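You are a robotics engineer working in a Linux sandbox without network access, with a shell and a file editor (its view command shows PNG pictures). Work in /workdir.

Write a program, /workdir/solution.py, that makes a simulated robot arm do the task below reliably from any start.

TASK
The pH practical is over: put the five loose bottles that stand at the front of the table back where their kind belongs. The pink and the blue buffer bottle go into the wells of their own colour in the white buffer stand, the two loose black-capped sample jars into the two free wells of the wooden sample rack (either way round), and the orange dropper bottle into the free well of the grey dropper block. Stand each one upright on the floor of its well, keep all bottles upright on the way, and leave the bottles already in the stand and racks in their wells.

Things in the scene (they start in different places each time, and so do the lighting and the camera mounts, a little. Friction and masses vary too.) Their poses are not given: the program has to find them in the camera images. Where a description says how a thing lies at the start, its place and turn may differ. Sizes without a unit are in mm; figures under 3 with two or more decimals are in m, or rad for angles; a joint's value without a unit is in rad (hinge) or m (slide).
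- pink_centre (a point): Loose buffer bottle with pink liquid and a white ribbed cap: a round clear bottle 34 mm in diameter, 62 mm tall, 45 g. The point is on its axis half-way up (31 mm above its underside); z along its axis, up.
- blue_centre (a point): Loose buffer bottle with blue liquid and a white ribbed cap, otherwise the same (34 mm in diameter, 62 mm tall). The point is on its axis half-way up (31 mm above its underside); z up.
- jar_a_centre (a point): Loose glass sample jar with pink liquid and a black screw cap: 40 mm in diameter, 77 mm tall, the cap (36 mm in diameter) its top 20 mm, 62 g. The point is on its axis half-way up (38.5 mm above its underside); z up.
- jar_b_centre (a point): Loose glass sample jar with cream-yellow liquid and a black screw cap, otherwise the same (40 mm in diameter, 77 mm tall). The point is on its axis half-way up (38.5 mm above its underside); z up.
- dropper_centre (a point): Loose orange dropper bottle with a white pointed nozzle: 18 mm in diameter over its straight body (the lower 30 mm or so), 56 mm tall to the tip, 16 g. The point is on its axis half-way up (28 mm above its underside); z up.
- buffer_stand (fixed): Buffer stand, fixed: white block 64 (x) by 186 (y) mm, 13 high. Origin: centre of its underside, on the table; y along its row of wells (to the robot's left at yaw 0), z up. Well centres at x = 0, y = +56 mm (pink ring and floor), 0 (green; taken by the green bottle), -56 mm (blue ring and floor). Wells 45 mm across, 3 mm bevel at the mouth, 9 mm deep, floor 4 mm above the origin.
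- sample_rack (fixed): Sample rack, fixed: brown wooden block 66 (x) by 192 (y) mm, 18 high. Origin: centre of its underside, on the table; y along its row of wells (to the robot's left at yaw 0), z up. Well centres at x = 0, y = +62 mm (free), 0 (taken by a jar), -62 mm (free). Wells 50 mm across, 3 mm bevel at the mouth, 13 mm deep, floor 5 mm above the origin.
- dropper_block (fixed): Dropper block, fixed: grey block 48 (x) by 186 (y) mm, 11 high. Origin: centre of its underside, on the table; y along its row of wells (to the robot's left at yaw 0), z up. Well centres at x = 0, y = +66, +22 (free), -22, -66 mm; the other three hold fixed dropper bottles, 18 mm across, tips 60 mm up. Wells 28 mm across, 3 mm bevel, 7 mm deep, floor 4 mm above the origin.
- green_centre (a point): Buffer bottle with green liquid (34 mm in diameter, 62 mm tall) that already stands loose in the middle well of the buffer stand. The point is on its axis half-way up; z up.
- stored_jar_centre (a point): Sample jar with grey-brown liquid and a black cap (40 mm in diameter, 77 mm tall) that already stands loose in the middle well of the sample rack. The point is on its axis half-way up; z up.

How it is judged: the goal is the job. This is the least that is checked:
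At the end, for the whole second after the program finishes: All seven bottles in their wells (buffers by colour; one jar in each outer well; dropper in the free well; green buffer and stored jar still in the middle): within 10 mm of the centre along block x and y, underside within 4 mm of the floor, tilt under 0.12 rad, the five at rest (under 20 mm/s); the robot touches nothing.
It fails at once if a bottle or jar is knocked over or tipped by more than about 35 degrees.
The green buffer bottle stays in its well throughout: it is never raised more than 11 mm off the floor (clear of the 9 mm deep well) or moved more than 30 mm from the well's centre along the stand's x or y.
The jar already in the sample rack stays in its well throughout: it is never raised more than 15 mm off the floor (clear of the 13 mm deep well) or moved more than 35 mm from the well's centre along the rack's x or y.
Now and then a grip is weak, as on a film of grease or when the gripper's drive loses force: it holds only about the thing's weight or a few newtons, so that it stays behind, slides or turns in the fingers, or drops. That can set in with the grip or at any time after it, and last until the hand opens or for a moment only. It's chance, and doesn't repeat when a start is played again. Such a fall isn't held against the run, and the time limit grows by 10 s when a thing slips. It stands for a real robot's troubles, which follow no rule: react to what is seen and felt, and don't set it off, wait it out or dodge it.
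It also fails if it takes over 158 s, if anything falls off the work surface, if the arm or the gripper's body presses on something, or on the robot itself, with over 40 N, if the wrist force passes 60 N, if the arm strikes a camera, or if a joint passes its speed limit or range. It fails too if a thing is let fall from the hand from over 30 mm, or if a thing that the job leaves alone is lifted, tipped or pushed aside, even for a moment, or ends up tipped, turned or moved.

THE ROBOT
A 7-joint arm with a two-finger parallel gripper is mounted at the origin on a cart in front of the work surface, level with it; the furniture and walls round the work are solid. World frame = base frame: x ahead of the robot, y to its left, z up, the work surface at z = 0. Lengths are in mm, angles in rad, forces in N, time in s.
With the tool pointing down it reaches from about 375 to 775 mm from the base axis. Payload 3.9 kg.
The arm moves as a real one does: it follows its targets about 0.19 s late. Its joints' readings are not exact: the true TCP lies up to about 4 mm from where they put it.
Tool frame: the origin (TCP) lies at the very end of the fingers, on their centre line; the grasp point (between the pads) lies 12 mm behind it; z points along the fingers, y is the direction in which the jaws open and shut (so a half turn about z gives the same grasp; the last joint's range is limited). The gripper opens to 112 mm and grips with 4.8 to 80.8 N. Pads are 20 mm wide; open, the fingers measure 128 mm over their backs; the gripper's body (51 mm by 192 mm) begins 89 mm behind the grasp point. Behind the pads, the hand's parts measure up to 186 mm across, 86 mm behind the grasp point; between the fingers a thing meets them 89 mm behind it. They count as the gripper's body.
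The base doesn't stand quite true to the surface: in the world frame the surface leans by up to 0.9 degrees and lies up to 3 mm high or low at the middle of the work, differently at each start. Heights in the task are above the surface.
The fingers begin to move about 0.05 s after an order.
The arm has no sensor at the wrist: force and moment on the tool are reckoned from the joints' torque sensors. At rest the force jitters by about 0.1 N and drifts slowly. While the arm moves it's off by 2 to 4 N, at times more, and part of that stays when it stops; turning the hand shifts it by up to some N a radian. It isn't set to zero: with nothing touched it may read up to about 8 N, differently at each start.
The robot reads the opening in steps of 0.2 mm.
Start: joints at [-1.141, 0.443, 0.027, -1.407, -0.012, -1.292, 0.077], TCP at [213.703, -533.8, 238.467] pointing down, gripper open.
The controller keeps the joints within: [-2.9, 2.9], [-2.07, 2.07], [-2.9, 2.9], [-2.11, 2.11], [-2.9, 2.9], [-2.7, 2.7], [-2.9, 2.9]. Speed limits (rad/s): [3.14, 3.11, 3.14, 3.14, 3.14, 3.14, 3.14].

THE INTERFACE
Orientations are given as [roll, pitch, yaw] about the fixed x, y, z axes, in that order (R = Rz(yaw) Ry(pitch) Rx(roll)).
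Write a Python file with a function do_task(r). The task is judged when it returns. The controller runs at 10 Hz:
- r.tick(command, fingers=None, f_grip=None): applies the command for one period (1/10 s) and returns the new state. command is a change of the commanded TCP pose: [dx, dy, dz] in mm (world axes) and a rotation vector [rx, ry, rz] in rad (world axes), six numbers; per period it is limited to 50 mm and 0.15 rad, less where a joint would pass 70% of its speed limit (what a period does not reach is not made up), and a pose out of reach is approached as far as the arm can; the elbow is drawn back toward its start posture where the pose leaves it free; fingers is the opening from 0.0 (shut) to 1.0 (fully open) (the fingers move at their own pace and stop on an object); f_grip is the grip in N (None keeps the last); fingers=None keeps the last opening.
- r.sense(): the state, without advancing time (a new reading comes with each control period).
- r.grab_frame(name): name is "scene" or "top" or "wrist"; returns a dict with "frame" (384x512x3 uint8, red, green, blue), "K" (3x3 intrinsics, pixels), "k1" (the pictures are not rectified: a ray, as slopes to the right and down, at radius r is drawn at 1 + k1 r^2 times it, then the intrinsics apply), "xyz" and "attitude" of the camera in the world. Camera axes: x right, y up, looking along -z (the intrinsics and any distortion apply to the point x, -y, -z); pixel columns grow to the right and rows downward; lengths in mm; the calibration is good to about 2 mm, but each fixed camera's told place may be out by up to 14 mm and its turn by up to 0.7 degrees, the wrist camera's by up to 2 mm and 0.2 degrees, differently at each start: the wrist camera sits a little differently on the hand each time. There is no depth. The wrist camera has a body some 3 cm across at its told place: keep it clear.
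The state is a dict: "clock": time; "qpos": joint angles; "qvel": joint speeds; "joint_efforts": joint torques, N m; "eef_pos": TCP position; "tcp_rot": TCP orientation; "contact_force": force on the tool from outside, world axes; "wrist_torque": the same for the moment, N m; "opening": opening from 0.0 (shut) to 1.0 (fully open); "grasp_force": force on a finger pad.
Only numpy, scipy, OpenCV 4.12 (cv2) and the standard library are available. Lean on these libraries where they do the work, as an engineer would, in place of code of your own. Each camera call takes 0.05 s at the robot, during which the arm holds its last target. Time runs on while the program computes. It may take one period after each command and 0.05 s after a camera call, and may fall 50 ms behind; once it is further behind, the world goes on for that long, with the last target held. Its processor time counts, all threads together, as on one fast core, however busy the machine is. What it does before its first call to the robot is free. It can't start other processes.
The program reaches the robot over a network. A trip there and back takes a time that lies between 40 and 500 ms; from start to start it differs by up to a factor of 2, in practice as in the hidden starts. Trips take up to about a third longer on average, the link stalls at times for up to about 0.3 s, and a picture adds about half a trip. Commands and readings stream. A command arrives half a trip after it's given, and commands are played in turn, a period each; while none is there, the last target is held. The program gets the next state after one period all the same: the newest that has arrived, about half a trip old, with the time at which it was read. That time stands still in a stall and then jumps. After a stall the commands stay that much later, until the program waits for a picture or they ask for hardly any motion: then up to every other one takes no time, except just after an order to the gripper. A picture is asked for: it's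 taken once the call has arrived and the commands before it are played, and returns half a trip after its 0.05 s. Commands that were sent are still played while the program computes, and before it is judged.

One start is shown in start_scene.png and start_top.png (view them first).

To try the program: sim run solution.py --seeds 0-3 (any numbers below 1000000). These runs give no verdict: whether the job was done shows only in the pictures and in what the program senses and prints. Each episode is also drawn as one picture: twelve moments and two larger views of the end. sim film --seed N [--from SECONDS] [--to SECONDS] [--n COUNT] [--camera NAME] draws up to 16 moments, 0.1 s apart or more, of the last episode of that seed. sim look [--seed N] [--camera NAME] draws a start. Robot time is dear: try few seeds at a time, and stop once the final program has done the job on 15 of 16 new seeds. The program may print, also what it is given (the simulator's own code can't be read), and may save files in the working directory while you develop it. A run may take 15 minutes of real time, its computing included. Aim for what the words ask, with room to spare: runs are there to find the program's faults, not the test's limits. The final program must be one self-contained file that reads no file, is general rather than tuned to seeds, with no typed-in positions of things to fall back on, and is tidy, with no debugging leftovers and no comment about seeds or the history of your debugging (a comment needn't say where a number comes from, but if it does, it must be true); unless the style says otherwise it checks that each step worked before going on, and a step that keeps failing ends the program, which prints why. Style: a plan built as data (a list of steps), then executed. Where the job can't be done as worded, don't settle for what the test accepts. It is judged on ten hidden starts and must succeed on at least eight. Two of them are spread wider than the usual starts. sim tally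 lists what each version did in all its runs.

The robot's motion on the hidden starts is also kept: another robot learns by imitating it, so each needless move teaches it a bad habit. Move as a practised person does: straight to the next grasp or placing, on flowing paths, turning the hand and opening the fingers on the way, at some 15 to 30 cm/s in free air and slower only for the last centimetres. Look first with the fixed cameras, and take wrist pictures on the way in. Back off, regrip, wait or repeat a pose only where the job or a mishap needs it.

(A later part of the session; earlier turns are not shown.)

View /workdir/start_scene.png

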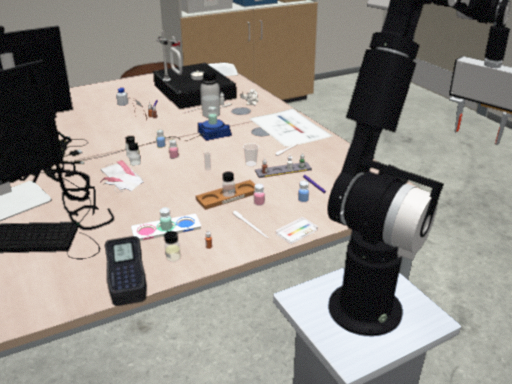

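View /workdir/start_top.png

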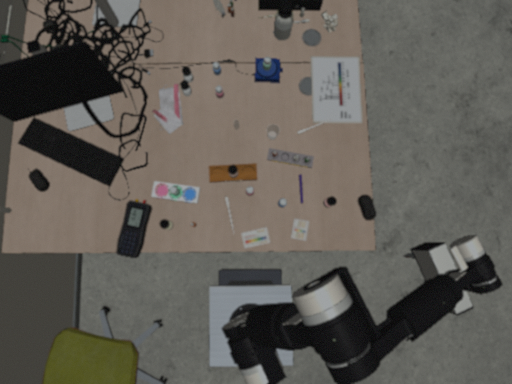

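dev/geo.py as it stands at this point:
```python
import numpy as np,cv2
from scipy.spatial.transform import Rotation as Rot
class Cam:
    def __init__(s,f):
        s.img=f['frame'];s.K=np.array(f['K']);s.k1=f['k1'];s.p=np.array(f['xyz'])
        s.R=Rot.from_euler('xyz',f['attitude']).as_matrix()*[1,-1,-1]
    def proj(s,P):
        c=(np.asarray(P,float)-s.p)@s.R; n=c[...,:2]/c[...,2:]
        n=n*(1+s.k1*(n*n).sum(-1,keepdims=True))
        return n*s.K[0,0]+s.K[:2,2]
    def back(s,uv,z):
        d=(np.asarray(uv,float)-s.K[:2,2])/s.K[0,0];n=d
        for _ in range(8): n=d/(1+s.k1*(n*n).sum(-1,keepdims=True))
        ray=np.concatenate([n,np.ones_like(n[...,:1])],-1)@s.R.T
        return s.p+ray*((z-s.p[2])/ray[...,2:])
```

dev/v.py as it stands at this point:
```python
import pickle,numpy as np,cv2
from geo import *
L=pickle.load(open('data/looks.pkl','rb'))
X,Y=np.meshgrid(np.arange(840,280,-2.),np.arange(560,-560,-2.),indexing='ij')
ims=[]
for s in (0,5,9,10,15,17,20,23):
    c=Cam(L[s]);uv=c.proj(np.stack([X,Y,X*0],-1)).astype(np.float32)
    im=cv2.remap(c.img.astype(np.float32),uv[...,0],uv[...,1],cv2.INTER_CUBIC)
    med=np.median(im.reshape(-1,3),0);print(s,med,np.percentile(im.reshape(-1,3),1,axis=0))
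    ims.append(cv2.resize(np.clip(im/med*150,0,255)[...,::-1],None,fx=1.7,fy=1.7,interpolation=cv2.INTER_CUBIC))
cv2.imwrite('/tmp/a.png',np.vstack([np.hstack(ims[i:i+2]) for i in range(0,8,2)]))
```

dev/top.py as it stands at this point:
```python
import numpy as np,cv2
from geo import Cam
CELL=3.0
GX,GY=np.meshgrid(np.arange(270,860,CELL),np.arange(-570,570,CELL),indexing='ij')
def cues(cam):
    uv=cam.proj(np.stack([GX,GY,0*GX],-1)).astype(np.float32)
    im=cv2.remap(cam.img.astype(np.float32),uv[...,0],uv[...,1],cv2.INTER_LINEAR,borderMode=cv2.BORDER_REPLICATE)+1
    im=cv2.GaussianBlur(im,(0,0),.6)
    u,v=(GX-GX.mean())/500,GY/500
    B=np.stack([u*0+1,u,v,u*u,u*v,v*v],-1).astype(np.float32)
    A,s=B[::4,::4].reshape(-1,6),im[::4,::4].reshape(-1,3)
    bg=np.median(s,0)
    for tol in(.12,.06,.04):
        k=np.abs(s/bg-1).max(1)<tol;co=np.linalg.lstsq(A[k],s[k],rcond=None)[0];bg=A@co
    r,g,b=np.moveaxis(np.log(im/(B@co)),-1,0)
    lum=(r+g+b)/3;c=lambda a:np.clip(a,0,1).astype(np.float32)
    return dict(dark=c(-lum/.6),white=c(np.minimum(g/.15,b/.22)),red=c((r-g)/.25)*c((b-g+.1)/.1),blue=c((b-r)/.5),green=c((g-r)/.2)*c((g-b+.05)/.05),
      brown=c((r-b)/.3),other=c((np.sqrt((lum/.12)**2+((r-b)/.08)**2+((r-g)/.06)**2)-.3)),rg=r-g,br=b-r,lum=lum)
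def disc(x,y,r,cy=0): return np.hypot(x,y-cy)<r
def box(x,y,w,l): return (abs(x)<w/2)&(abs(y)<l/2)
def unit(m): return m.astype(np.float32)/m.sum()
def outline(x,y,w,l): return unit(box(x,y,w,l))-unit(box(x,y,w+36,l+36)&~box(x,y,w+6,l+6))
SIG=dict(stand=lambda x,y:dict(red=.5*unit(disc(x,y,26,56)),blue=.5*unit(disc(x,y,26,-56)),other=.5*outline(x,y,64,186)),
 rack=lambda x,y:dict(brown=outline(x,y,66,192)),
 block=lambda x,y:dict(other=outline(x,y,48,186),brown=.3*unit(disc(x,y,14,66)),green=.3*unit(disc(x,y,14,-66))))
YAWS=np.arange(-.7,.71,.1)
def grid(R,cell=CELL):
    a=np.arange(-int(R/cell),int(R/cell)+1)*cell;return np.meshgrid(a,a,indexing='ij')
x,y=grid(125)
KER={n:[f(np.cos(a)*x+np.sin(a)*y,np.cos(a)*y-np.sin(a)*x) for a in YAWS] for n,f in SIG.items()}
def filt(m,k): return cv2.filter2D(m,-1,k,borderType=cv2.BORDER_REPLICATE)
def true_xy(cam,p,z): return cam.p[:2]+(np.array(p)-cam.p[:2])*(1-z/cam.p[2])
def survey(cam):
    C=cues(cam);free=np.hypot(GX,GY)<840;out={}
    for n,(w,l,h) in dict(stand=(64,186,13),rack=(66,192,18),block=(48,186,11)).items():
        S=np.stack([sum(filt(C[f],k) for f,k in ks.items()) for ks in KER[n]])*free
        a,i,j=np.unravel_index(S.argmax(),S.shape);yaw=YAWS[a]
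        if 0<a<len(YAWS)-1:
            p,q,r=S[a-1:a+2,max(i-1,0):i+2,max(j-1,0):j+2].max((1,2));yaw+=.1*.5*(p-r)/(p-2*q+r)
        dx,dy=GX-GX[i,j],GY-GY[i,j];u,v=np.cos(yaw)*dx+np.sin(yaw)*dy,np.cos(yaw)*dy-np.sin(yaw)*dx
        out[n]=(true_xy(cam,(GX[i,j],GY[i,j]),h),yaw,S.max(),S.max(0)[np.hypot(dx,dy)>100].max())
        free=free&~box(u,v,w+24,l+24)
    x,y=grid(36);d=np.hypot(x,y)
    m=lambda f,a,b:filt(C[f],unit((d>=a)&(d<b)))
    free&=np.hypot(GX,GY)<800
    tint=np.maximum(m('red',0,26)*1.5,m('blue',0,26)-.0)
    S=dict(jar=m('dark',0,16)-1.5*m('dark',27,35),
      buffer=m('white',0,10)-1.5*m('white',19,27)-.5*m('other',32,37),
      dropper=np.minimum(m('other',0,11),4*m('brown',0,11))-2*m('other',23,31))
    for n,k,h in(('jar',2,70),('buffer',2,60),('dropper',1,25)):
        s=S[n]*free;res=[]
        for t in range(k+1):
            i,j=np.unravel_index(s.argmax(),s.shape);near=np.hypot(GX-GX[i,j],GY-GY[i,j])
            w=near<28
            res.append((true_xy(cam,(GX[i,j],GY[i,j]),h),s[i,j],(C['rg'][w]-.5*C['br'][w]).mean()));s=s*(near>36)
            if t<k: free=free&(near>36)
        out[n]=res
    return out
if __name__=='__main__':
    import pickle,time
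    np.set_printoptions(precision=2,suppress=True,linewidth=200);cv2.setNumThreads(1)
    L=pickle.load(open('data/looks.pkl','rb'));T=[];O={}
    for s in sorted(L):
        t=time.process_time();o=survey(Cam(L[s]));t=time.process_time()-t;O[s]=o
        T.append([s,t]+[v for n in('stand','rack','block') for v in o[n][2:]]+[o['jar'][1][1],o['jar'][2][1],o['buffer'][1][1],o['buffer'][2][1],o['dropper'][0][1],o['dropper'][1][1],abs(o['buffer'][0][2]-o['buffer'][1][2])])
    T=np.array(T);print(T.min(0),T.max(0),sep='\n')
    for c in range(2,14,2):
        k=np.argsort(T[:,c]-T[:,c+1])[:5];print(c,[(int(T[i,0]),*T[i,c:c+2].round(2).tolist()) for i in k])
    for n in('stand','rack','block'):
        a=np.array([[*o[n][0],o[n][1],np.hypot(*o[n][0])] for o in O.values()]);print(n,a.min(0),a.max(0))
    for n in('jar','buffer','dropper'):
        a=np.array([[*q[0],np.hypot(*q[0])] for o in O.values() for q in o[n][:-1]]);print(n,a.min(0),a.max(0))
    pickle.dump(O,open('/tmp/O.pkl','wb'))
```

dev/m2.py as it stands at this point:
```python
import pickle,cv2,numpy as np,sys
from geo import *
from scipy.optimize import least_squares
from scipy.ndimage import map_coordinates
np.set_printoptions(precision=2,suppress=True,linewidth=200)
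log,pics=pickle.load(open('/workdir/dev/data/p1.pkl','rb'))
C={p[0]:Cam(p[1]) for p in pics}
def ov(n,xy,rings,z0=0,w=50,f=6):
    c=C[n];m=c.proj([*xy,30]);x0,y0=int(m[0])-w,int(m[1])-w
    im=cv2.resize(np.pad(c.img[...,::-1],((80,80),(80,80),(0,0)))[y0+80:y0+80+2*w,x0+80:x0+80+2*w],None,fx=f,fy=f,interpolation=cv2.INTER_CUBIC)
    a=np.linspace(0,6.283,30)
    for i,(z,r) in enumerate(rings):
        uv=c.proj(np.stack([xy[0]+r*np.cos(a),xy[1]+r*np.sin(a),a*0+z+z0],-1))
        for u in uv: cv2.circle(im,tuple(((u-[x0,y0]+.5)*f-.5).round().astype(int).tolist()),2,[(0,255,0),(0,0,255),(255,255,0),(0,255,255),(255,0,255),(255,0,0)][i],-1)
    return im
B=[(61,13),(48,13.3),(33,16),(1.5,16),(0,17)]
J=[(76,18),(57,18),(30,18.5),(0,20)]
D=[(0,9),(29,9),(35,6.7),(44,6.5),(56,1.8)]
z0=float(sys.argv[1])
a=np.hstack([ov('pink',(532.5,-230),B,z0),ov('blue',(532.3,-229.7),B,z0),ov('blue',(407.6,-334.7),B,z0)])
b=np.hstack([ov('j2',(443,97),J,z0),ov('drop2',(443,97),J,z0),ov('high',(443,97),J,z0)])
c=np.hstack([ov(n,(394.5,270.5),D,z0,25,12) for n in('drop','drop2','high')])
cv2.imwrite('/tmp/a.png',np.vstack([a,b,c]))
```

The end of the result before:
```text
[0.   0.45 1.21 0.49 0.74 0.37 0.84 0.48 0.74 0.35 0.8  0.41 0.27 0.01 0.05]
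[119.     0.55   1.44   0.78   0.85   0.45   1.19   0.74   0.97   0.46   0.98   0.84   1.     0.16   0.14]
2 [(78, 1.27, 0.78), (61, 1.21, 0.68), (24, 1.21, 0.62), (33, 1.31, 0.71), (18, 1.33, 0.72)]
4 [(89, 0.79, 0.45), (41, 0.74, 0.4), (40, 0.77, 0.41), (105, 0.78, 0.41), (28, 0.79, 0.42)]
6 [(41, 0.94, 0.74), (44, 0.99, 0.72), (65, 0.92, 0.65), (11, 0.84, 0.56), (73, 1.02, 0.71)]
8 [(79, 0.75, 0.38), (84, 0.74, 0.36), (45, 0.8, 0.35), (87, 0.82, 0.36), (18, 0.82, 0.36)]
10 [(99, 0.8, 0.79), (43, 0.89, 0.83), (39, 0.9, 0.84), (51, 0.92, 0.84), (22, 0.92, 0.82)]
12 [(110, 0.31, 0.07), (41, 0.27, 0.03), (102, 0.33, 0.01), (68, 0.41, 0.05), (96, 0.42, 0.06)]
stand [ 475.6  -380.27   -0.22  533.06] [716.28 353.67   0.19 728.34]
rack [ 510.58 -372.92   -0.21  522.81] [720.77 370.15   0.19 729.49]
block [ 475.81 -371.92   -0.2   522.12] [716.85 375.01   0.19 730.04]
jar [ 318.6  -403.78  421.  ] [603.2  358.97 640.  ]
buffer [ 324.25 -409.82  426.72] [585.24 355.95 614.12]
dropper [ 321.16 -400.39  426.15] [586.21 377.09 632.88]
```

```bash
cd /workdir/dev; cat > v.py <<'E'
import pickle,numpy as np,cv2,sys
from geo import *
L=pickle.load(open('data/looks.pkl','rb'));O=pickle.load(open('/tmp/O.pkl','rb'))
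ims=[]
for s in map(int,sys.argv[1:]):
    c=Cam(L[s]);o=O[s];f=2.4
    im=cv2.resize(c.img[110:265,115:385,::-1],None,fx=f,fy=f,interpolation=cv2.INTER_CUBIC)
    P=lambda p:tuple(((c.proj(p)-[115,110]+.5)*f).astype(int).tolist())
    for n,(w,l,h) in dict(stand=(64,186,13),rack=(66,192,18),block=(48,186,11)).items():
        p,a=o[n][:2];R=np.array([[np.cos(a),-np.sin(a)],[np.sin(a),np.cos(a)]])
        cv2.polylines(im,[np.array([P([*(p+R@[i*w/2,j*l/2]),h]) for i,j in((1,1),(1,-1),(-1,-1),(-1,1))])],True,(0,255,255))
    for n in('jar','buffer','dropper'):
        for k,q in enumerate(o[n]):
            cv2.putText(im,n[0]+('?' if k==len(o[n])-1 else '')+(' %.2f'%q[2] if n=='buffer' else ''),P([*q[0],50]),0,.5,(0,255,0),1)
    cv2.putText(im,str(s),(5,20),0,.7,(0,255,255),2);ims.append(im)
cv2.imwrite('/tmp/a.png',np.vstack([np.hstack(ims[i:i+3]) for i in range(0,len(ims),3)]))
E
python3 v.py 41 44 65 11 99 43 39 110 102 78 61 79
```

View /tmp/a.png

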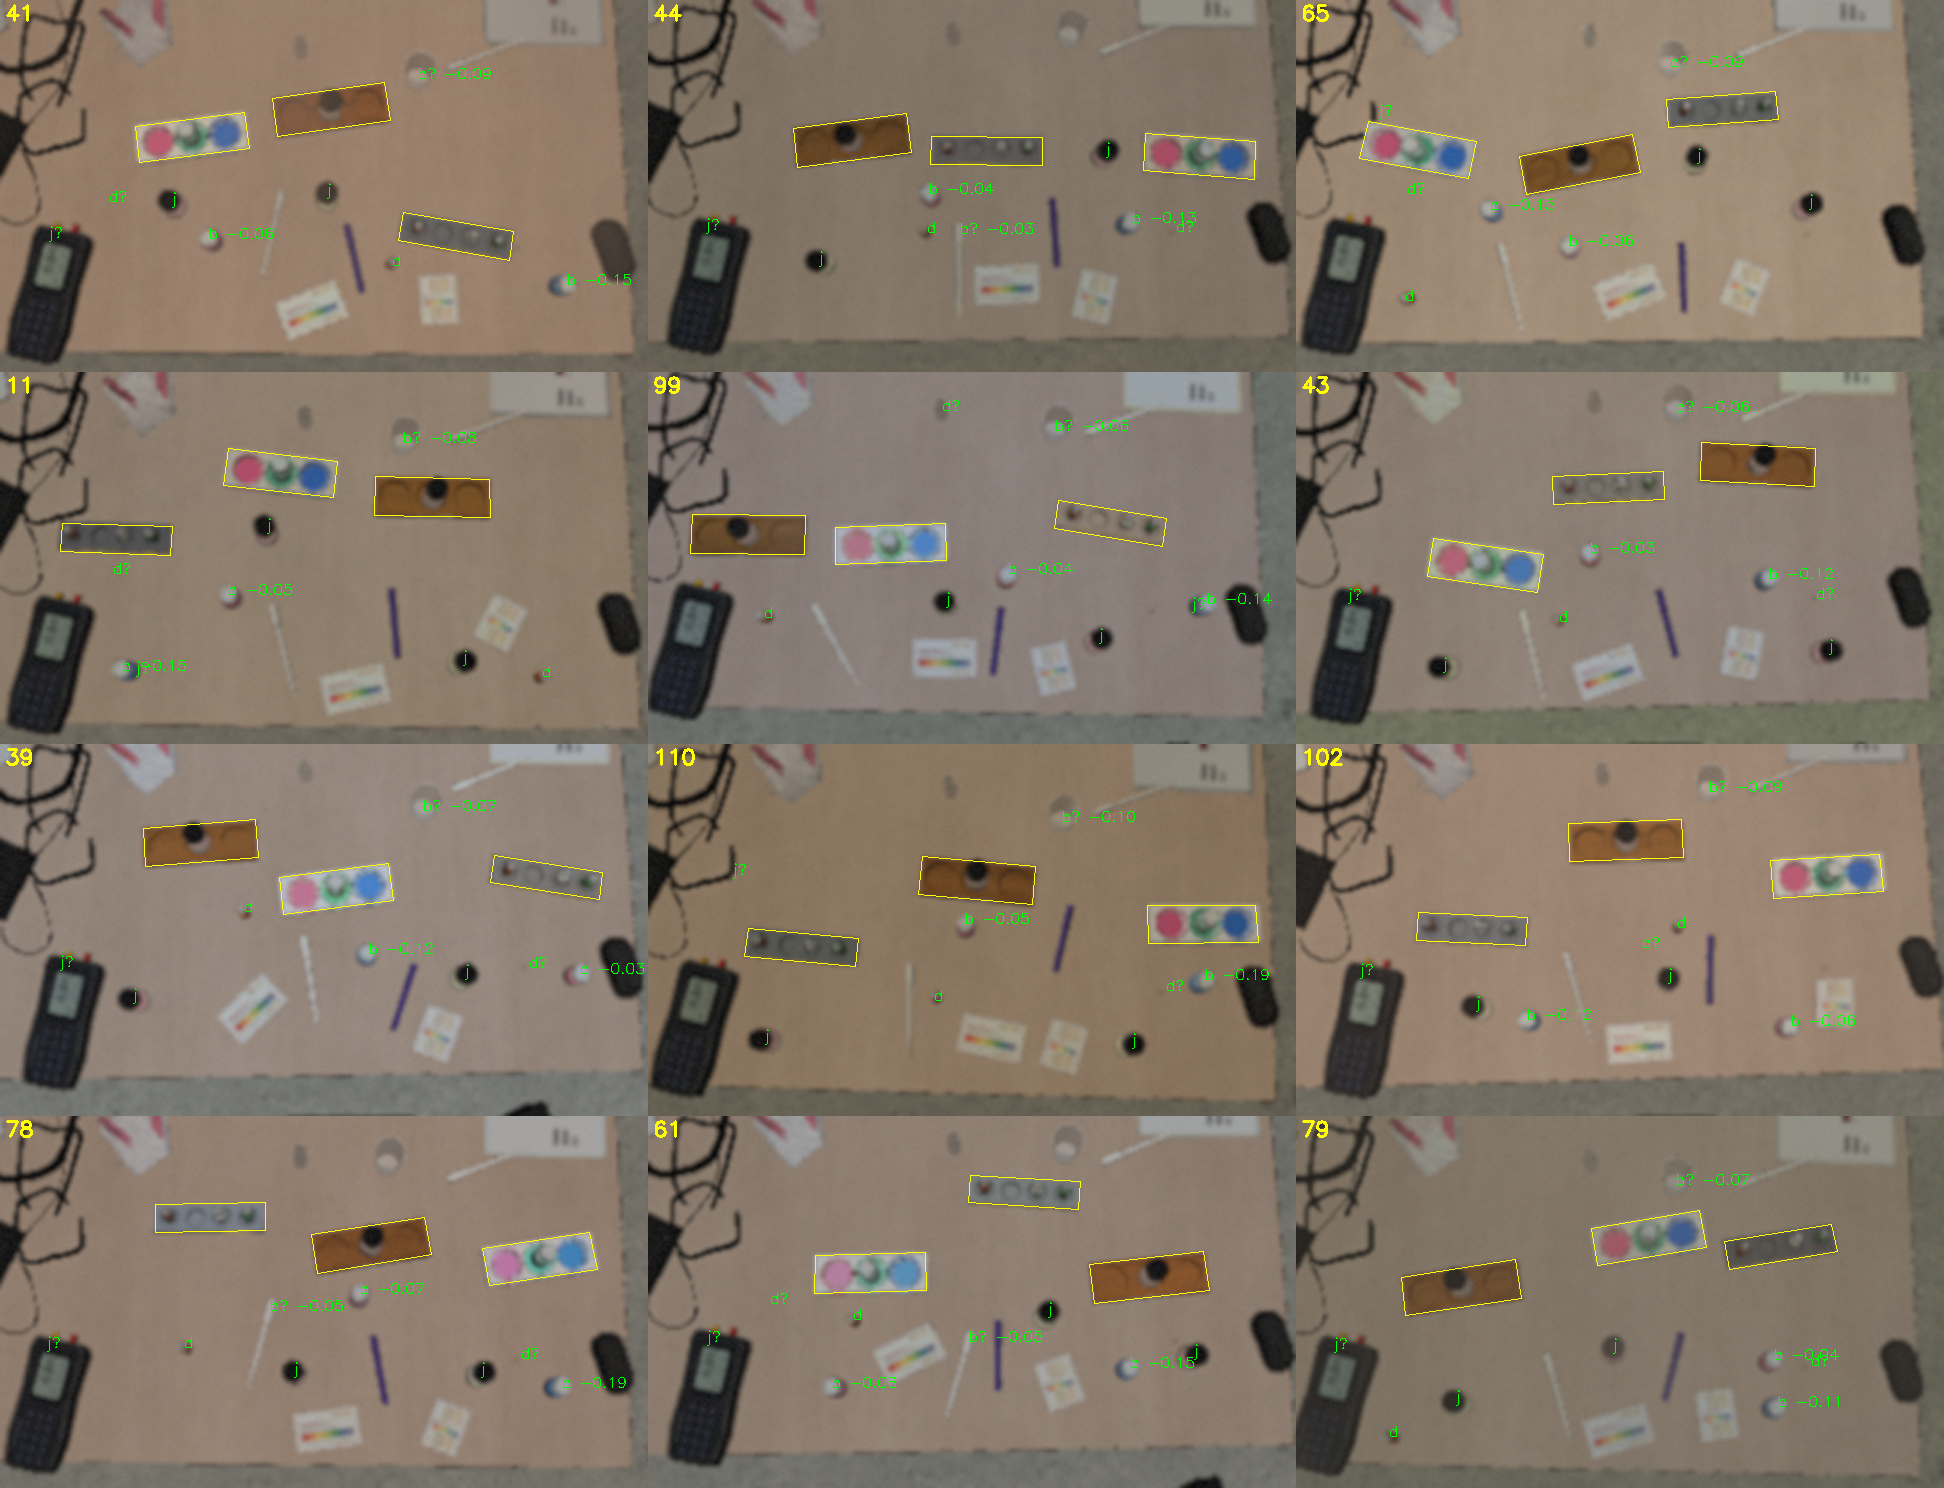

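```bash
cd /workdir; cat > dev/part_vision.py <<'E'
"""Put the five loose bottles of the pH practical back into their wells.

The top camera gives a rough map, from which a plan (a list of steps) is built. On the way in
to each grasp and each well, one wrist picture is fitted with the thing's known outline.
Every step is checked; after a mishap the rest of the job is planned again.
Lengths are in mm, angles in rad, forces in N, times in s.
"""
import itertools
from collections import Counter
from dataclasses import dataclass, field

import cv2
import numpy as np
from scipy.optimize import least_squares
from scipy.spatial.transform import Rotation

cv2.setNumThreads(1)

UP = np.array([0.0, 0.0, 1.0])


# ---------------------------------------------------------------- the things

@dataclass(frozen=True)
class BottleShape:
    """A solid of revolution; heights are above its underside."""
    radius: float
    height: float
    cap_radius: float
    grip_height: float      # where the fingertips go
    cylinders: tuple        # (bottom, top, radius) of the parts that hide what is behind them
    rims: tuple             # (height, radius) of the circles that show as edges


@dataclass(frozen=True)
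class HolderShape:
    width: float
    length: float
    height: float
    floor: float
    well_radius: float
    mouth_radius: float     # outer edge of the bevel or of the coloured ring
    wells: tuple            # y of all its wells
    taken: tuple            # y of those that hold a bottle from the start
    bottle: BottleShape


BUFFER = BottleShape(17, 62, 13.5, 22, ((2, 33, 15.8), (48, 61, 13.3)),
                     ((2, 15.8), (33, 15.8), (48, 13.5), (61, 13.2)))
JAR = BottleShape(20, 77, 18, 30, ((0, 40, 19.5), (57, 76, 18)),
                  ((0, 19.7), (57, 18), (76, 18)))
DROPPER = BottleShape(9, 56, 6.5, 16, ((0, 29, 9), (35, 44, 6.6)),
                      ((0, 9), (29, 9), (35, 6.6), (44, 6.4)))
HOLDERS = {
    "stand": HolderShape(64, 186, 13, 4, 22.5, 28, (56, 0, -56), (0,), BUFFER),
    "rack": HolderShape(66, 192, 18, 5, 25, 28, (62, 0, -62), (0,), JAR),
    "block": HolderShape(48, 186, 11, 4, 14, 17, (66, 22, -22, -66), (66, -22, -66), DROPPER),
}


# ---------------------------------------------------------------- geometry

@dataclass
class Pose:
    p: np.ndarray
    R: np.ndarray = field(default_factory=lambda: np.eye(3))

    def apply(self, points):
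        return np.asarray(points, float) @ self.R.T + self.p

    def local(self, points):
        return (np.asarray(points, float) - self.p) @ self.R

    def __matmul__(self, other):
        return Pose(self.apply(other.p), self.R @ other.R)

    def inverse(self):
        return Pose(-self.p @ self.R, self.R.T)

    @property
    def yaw(self):
        return np.arctan2(self.R[1, 0], self.R[0, 0])

    @property
    def tilt(self):
        return np.arccos(np.clip(self.R[2, 2], -1, 1))


def turn(vector):
    return Rotation.from_rotvec(vector).as_matrix()


def euler(angles):
    return Rotation.from_euler("xyz", angles).as_matrix()


def hand_down(yaw):
    return euler([np.pi, 0, yaw])


def at_height(point, z):
    return np.array([point[0], point[1], z], float)


def unit(vectors):
    return vectors / np.maximum(np.linalg.norm(vectors, axis=-1, keepdims=True), 1e-9)


class Camera:
    """One picture with its calibration."""

    def __init__(self, shot):
        self.image = np.asarray(shot["frame"], np.float32)
        self.K, self.k1 = np.asarray(shot["K"]), shot["k1"]
        self.pose = Pose(np.asarray(shot["xyz"], float), euler(shot["attitude"]) * [1, -1, -1])

    def project(self, points):
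        local = self.pose.local(points)
        ray = local[..., :2] / np.maximum(local[..., 2:], 1.0)
        radius2 = np.minimum((ray * ray).sum(-1, keepdims=True), 1.5)
        return ray * (1 + self.k1 * radius2) * np.diag(self.K)[:2] + self.K[:2, 2]


def sample(image, pixels, border=cv2.BORDER_CONSTANT):
    """Bilinear samples of an image at a 2-D array of pixel positions."""
    return cv2.remap(image, pixels.astype(np.float32), None, cv2.INTER_LINEAR, borderMode=border)


# ---------------------------------------------------------------- outlines

def circle(y, z, radius, spacing=3.0):
    """Points and tangents of a level circle about (0, y, z)."""
    a = np.linspace(0, 2 * np.pi, max(28, int(2 * np.pi * radius / spacing)), endpoint=False)
    return (np.c_[radius * np.cos(a), y + radius * np.sin(a), np.full_like(a, z)],
            np.c_[-np.sin(a), np.cos(a), np.zeros_like(a)])


def line(start, end, spacing=4.0):
    start, end = np.array(start, float), np.array(end, float)
    count = max(2, int(np.linalg.norm(end - start) / spacing))
    return np.linspace(start, end, count + 2)[1:-1], np.tile(unit(end - start), (count, 1))


def join(curves):
    return tuple(np.vstack(part) for part in zip(*curves))


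def bottle_outline(shape, eye):
    """Edge points and tangents of a bottle that show from `eye`, all in the bottle's frame."""
    curves = [circle(0, z, radius, 2.5) for z, radius in shape.rims]
    distance, bearing = np.hypot(*eye[:2]), np.arctan2(eye[1], eye[0])
    for bottom, top, radius in shape.cylinders:
        if distance > 1.5 * radius:
            steepness = np.linalg.norm(eye) / distance
            for side in (-1, 1):
                a = bearing + side * np.arccos(radius / distance)
                x, y = radius * np.cos(a), radius * np.sin(a)
                curves.append(line((x, y, bottom), (x, y, top), 2.5 * steepness))
    points, tangents = join(curves)
    rays = eye - points
    rays[np.abs(rays[:, 2]) < 1e-6, 2] = 1e-6
    shown = np.ones(len(points), bool)
    for bottom, top, radius in shape.cylinders:
        span = (np.array([[bottom + 0.5], [top - 0.5]]) - points[:, 2]) / rays[:, 2]
        enter, leave = np.maximum(np.sort(span, axis=0), 0)
        nearest = -(points[:, :2] * rays[:, :2]).sum(1) / (rays[:, :2] ** 2).sum(1)
        closest = points[:, :2] + np.clip(nearest, enter, leave)[:, None] * rays[:, :2]
        shown &= (leave <= enter) | (np.hypot(*closest.T) > radius - 0.5)
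    return points[shown], tangents[shown]


def holder_outline(shape, eye):
    """Edge points and tangents of a holder that show from `eye`, all in the holder's frame."""
    curves = []
    corners = np.array([[1, 1], [-1, 1], [-1, -1], [1, -1]]) * [shape.width / 2, shape.length / 2]
    for a, b in zip(corners, np.roll(corners, -1, axis=0)):
        curves.append(line((*a, shape.height), (*b, shape.height)))
        middle = (a + b) / 2
        if (eye[:2] - middle) @ unit(middle) > 0.1 * eye[2]:
            curves.append(line((*a, 0), (*b, 0)))
    for y in shape.wells:
        curves.append(circle(y, shape.height, shape.mouth_radius))
        points, tangents = circle(y, shape.floor, shape.well_radius)
        rise = (shape.height - 3 - shape.floor) / (eye[2] - shape.floor)
        sight = points + rise * (eye - points)
        hidden = np.hypot(sight[:, 0], sight[:, 1] - y) > shape.well_radius
        points[hidden, 2] = shape.height - 3      # there the bevel's inner edge shows instead
        curves.append((points, tangents))
    return join(curves)


# ---------------------------------------------------------------- wrist pictures

@dataclass
class Fit:
    pose: Pose
    support: float          # share of the visible outline that lies on an edge
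    count: int              # visible outline points
    sigma: np.ndarray       # standard deviation of x, y, z


class WristView(Camera):
    """A wrist picture in which outlines are searched for and fitted."""

    def __init__(self, shot, mount, opening):
        super().__init__(shot)
        self.hand = self.pose @ mount.inverse()
        self.smooth = cv2.GaussianBlur(self.image, (0, 0), 0.7)
        gx, gy = (cv2.Sobel(self.smooth, -1, *d, scale=1 / 8) for d in ((1, 0), (0, 1)))
        add = np.ones((1, 3), np.float32)
        xx, xy, yy = (cv2.transform(product, add) for product in (gx * gx, gx * gy, gy * gy))
        # Edge direction as (cos 2a, sin 2a), fading where the contrast is no more than noise.
        norm = xx + yy + 25
        self.directions = cv2.GaussianBlur(cv2.merge([(xx - yy) / norm, 2 * xy / norm]), (0, 0), 1.2)
        self.clear = np.zeros(self.image.shape[:2], np.uint8)
        self.clear[4:-4, 4:-4] = 1
        self._hide_box((0, 28), (-110, 110), (-108, -100))
        self._hide_box((-40, 28), (-110, 110), (-109, -108))
        for side in (-1, 1):
            inner = side * (opening / 2 - 1)
            self._hide_box((-11, 11), (inner, inner + side * 13), (-36, 2))
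            self._hide_box((-11, 11), (inner, inner + side * 18), (-100, -34))
            self._hide_box((-11, 11), (inner, inner + side * 55), (-100, -67))

    def _hide(self, points):
        hull = cv2.convexHull(self.project(points).round().astype(np.int32))
        cv2.fillConvexPoly(self.clear, hull, 0)

    def _hide_box(self, *ranges):
        self._hide(self.hand.apply(list(itertools.product(*ranges))))

    def hide_bottle(self, shape, pose, margin):
        rings = [circle(0, z, radius + margin)[0] for z, radius in
                 ((0, shape.radius), (0.6 * shape.height, shape.radius), (shape.height, shape.cap_radius))]
        self._hide(pose.apply(np.vstack(rings)))

    def _draw(self, outline, pose):
        """World points, pixels and picture normals of an outline at a pose."""
        points, tangents = outline(pose.local(self.pose.p))
        world = pose.apply(points)
        pixels = self.project(world)
        along = unit(self.project(pose.apply(points + tangents)) - pixels)
        return world, pixels, np.c_[along[:, 1], -along[:, 0]]

    def search(self, outline, poses, shifts):
        """The pose, among all `poses` moved by all `shifts`, that lies best on the edges."""
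        best_score, best_pose = -np.inf, poses[0]
        directions = cv2.merge([*cv2.split(self.directions * self.clear[..., None]),
                                self.clear.astype(np.float32)])
        for pose in poses:
            world, _, normals = self._draw(outline, pose)
            every = max(1, len(world) // 110)
            world, (nx, ny) = world[::every], normals[::every].T
            seen = sample(directions, self.project(world + shifts[:, None]))
            agreement = seen[..., 0] @ (nx * nx - ny * ny) + seen[..., 1] @ (2 * nx * ny)
            scores = agreement / (seen[..., 2].sum(1) + 0.3 * len(world))
            if scores.max() > best_score:
                best_score, best_pose = scores.max(), Pose(pose.p + shifts[scores.argmax()], pose.R)
        return best_pose

    def _edges(self, pixels, normals, reach):
        """Offset along each normal of the nearest strong edge, and whether there is one."""
        steps = np.arange(-reach - 1, reach + 1.1, 0.5)
        profile = sample(self.smooth, pixels[:, None] + normals[:, None] * steps[:, None])
        slope = np.linalg.norm(profile[:, 2:] - profile[:, :-2], axis=2)
        before, peak, after = slope[:, :-2], slope[:, 1:-1], slope[:, 2:]
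        steps = steps[2:-2]
        merit = peak * ((peak >= before) & (peak > after)) * np.exp(-(steps / reach) ** 2)
        pick = np.arange(len(pixels)), merit.argmax(1)
        bend = np.minimum(before[pick] - 2 * peak[pick] + after[pick], -1e-6)
        offsets = steps[pick[1]] + np.clip(0.25 * (before[pick] - after[pick]) / bend, -0.25, 0.25)
        return offsets, merit[pick] > 3.0

    def refine(self, outline, pose, expected, spread):
        """Least-squares fit of an outline to the edges, starting from `pose`.

        `spread` says how far the pose may be expected to differ from `expected`: three
        standard deviations of place and three of turn, in world axes.
        """
        spread = np.asarray(spread, float)
        fit = Fit(pose, 0.0, 0, spread[:3])
        for reach in (3.5, 2.5, 1.5):
            world, pixels, normals = self._draw(outline, pose)
            shown = sample(self.clear, pixels[None])[0] > 0
            if shown.sum() < 15:
                return Fit(pose, 0.0, int(shown.sum()), spread[:3])
            world, pixels, normals = world[shown], pixels[shown], normals[shown]
            offsets, found = self._edges(pixels, normals, reach)
            moves = [*(0.1 * np.eye(3)), *(np.cross(axis, world - pose.p) for axis in 0.001 * np.eye(3))]
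            slopes = np.stack([((self.project(world + move) - pixels) * normals).sum(1) for move in moves], 1)
            slopes *= spread / ([0.1] * 3 + [0.001] * 3)
            astray = np.r_[pose.p - expected.p, Rotation.from_matrix(pose.R @ expected.R.T).as_rotvec()]
            matrix = np.vstack([slopes[found], np.eye(6)])
            wanted = np.r_[offsets[found], -astray / spread]

            def loss(z):        # robust for the edges, plain for the expectation
                robust = np.arange(len(z)) < len(z) - 6
                grow = np.where(robust, 1 + z / 0.4, 1)
                return np.array([np.where(robust, 0.4 * np.log(grow), z), 1 / grow, 0 * z])

            change = least_squares(lambda v: matrix @ v - wanted, np.zeros(6), lambda v: matrix,
                                   loss=loss, max_nfev=8).x
            on_edge = found & (np.abs(slopes @ change - offsets) < 1.0)
            change *= spread
            pose = Pose(pose.p + change[:3], turn(change[3:]) @ pose.R)
            covariance = np.linalg.inv(slopes[on_edge].T @ slopes[on_edge] + np.eye(6))
            fit = Fit(pose, on_edge.mean(), len(on_edge), (np.sqrt(np.diag(covariance)) * spread)[:3])
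        return fit

    def liquid_colour(self, pose):
        """'pink', 'blue' or None for the buffer bottle at `pose`; its cap gives the white."""
        towards = unit(pose.local(self.pose.p) * [1, 1, 0])
        side = np.cross(UP, towards)
        liquid = [14 * unit(towards + k * side) + z * UP for k in (-1, -0.4, 0, 0.4, 1) for z in (20, 27, 33)]
        cap = circle(0, BUFFER.height, 7)[0]
        liquid, cap = (np.median(sample(self.smooth, self.project(pose.apply(points))[None])[0], axis=0) + 1
                       for points in (liquid, cap))
        red, green, blue = liquid / cap
        if red > 1.15 * green and red > blue:
            return "pink"
        return "blue" if blue > 1.15 * red and blue > green else None


def shifts_within(reach, step):
    axis = np.arange(-(reach // step), reach // step + 1) * step
    grid = np.array(list(itertools.product(axis, axis, [0.0])))
    return grid[np.linalg.norm(grid, axis=1) <= reach]
E
cat > dev/t1.py <<'E'
import pickle,time
exec(open('/workdir/dev/part_vision.py').read())
np.set_printoptions(precision=2,suppress=True,linewidth=200)
log,pics=pickle.load(open('/workdir/dev/data/p1.pkl','rb'))
P={p[0]:p for p in pics}
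s=P['shut'][3];mount=Pose(s['eef_pos'],euler(s['tcp_rot'])).inverse()@Camera(P['shut'][1]).pose
ims=[]
def show(v,o,f,w=128):
    _,px,_=v._draw(o,f.pose);im=v.image[...,::-1]*(0.6+0.4*v.clear[...,None]);c=px.mean(0).astype(int);k=480/(2*w)
    im=cv2.resize(np.pad(im,((200,200),(200,200),(0,0)))[c[1]+200-w:c[1]+200+w,c[0]+200-w:c[0]+200+w],(480,480),interpolation=cv2.INTER_CUBIC).clip(0,255).astype(np.uint8)
    for u in px: cv2.circle(im,tuple(((u-c+w+.5)*k-.5).round().astype(int).tolist()),1,(0,255,0),-1)
    ims.append(im)
for n,sh,xy in [('blue',BUFFER,(407,-335)),('pink',BUFFER,(534,-235)),('high',BUFFER,(534,-235)),('j1',JAR,(576,5)),('j2',JAR,(443,93)),('drop2',JAR,(443,93)),('high',JAR,(443,93)),('drop',DROPPER,(394,268)),('drop2',DROPPER,(394,268)),('high',DROPPER,(394,268)),('shut',DROPPER,(394,268))]:
    t=time.process_time();v=WristView(P[n][1],mount,P[n][3]['opening']*112);o=lambda e:bottle_outline(sh,e);e=Pose(at_height(xy,0))
    t1=time.process_time();p=v.search(o,[e],shifts_within(36,1.5));t2=time.process_time();f=v.refine(o,p,e,[30,30,30,1e-3,1e-3,1e-3])
    print(n,p.p,f.pose.p,round(f.support,2),f.count,f.sigma,v.liquid_colour(f.pose),np.array([t1-t,t2-t1,time.process_time()-t2])*1e3);show(v,o,f,20+sh.radius*2)
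for n,k,xy,yaw in [('stand','stand',(700,-143),0),('stand90','stand',(700,-143),0),('rack','rack',(716,105),.04),('block','block',(555,373),.06),('j1','rack',(716,105),.04)]:
    sh=HOLDERS[k];t=time.process_time();v=WristView(P[n][1],mount,112);o=lambda e:holder_outline(sh,e);e=Pose(at_height(xy,0),turn(yaw*UP))
    p=v.search(o,[Pose(e.p,turn((yaw+d)*UP)) for d in(-.04,0,.04)],shifts_within(24,2))
    for y in sh.taken: v.hide_bottle(sh.bottle,p@Pose(np.array([0,y,sh.floor])),3)
    f=v.refine(o,p,e,[30,30,30,.008,.008,.1])
    print(n,p.p,f.pose.p,round(f.pose.yaw,3),round(f.support,2),f.count,f.sigma,time.process_time()-t);show(v,o,f,150)
cv2.imwrite('/tmp/a.png',np.vstack([np.hstack(ims[i:i+4]) for i in range(0,16,4)]))
E
OMP_NUM_THREADS=1 python3 dev/t1.py
```

View /tmp/a.png

```text
blue [ 407. -335.    0.] [ 407.59 -334.76   -0.58] 0.92 105 [0.26 0.24 1.65] blue [10.57 29.5  12.42]
pink [ 532.5 -230.5    0. ] [ 532.87 -230.17    0.64] 0.9 103 [0.33 0.12 1.46] pink [ 7.48 19.76 10.05]
high [ 535.5 -229.     0. ] [ 535.09 -228.39    1.01] 0.87 115 [0.19 1.41 2.99] pink [ 5.39 18.4   9.9 ]
j1 [571.5  11.    0. ] [570.54  11.17  -1.51] 0.73 103 [0.3  0.13 1.04] pink [ 5.62 16.58 10.66]
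j2 [435.5  97.5   0. ] [434.68  97.38  -2.45] 0.72 103 [0.31 0.14 1.07] None [ 5.59 18.29 10.58]
drop2 [437.   94.5   0. ] [437.89  97.02   5.06] 0.67 81 [0.18 0.7  1.44] None [ 5.63 19.98 10.5 ]
high [434.  99.   0.] [432.59 101.27 -10.72] 0.89 108 [0.49 0.62 2.6 ] None [ 4.44 17.26  9.82]
drop [382. 271.   0.] [384.47 270.95   6.74] 0.94 90 [0.72 0.14 2.71] None [ 4.92 13.77  9.38]
drop2 [382.  272.5   0. ] [384.49 271.04   7.47] 0.86 93 [0.61 0.3  1.98] None [ 4.33 16.46 10.57]
high [379.  275.5   0. ] [381.34 272.39   5.72] 0.94 99 [1.59 3.25 5.35] pink [ 4.81 17.4  10.63]
shut [382. 271.   0.] [384.88 271.     8.54] 0.95 82 [0.81 0.16 3.25] None [ 4.75 14.99  9.41]
stand [ 696. -135.    0.] [ 696.71 -134.54    3.16] -0.033 0.96 436 [0.09 0.06 0.27] 0.03434480900000003
stand90 [ 694. -135.    0.] [ 694.75 -135.76    3.38] -0.033 0.91 339 [0.09 0.08 0.37] 0.03537636099999997
rack [708. 113.   0.] [709.91 112.45   5.06] 0.074 1.0 431 [0.1  0.06 0.26] 0.033687658999999925
block [545. 381.   0.] [547.16 379.97   7.4 ] 0.103 1.0 333 [0.11 0.07 0.36] 0.03727568300000006
j1 [710. 115.   0.] [709.62 113.14   7.66] 0.073 0.99 185 [0.13 0.32 0.8 ] 0.031199186000000045
```

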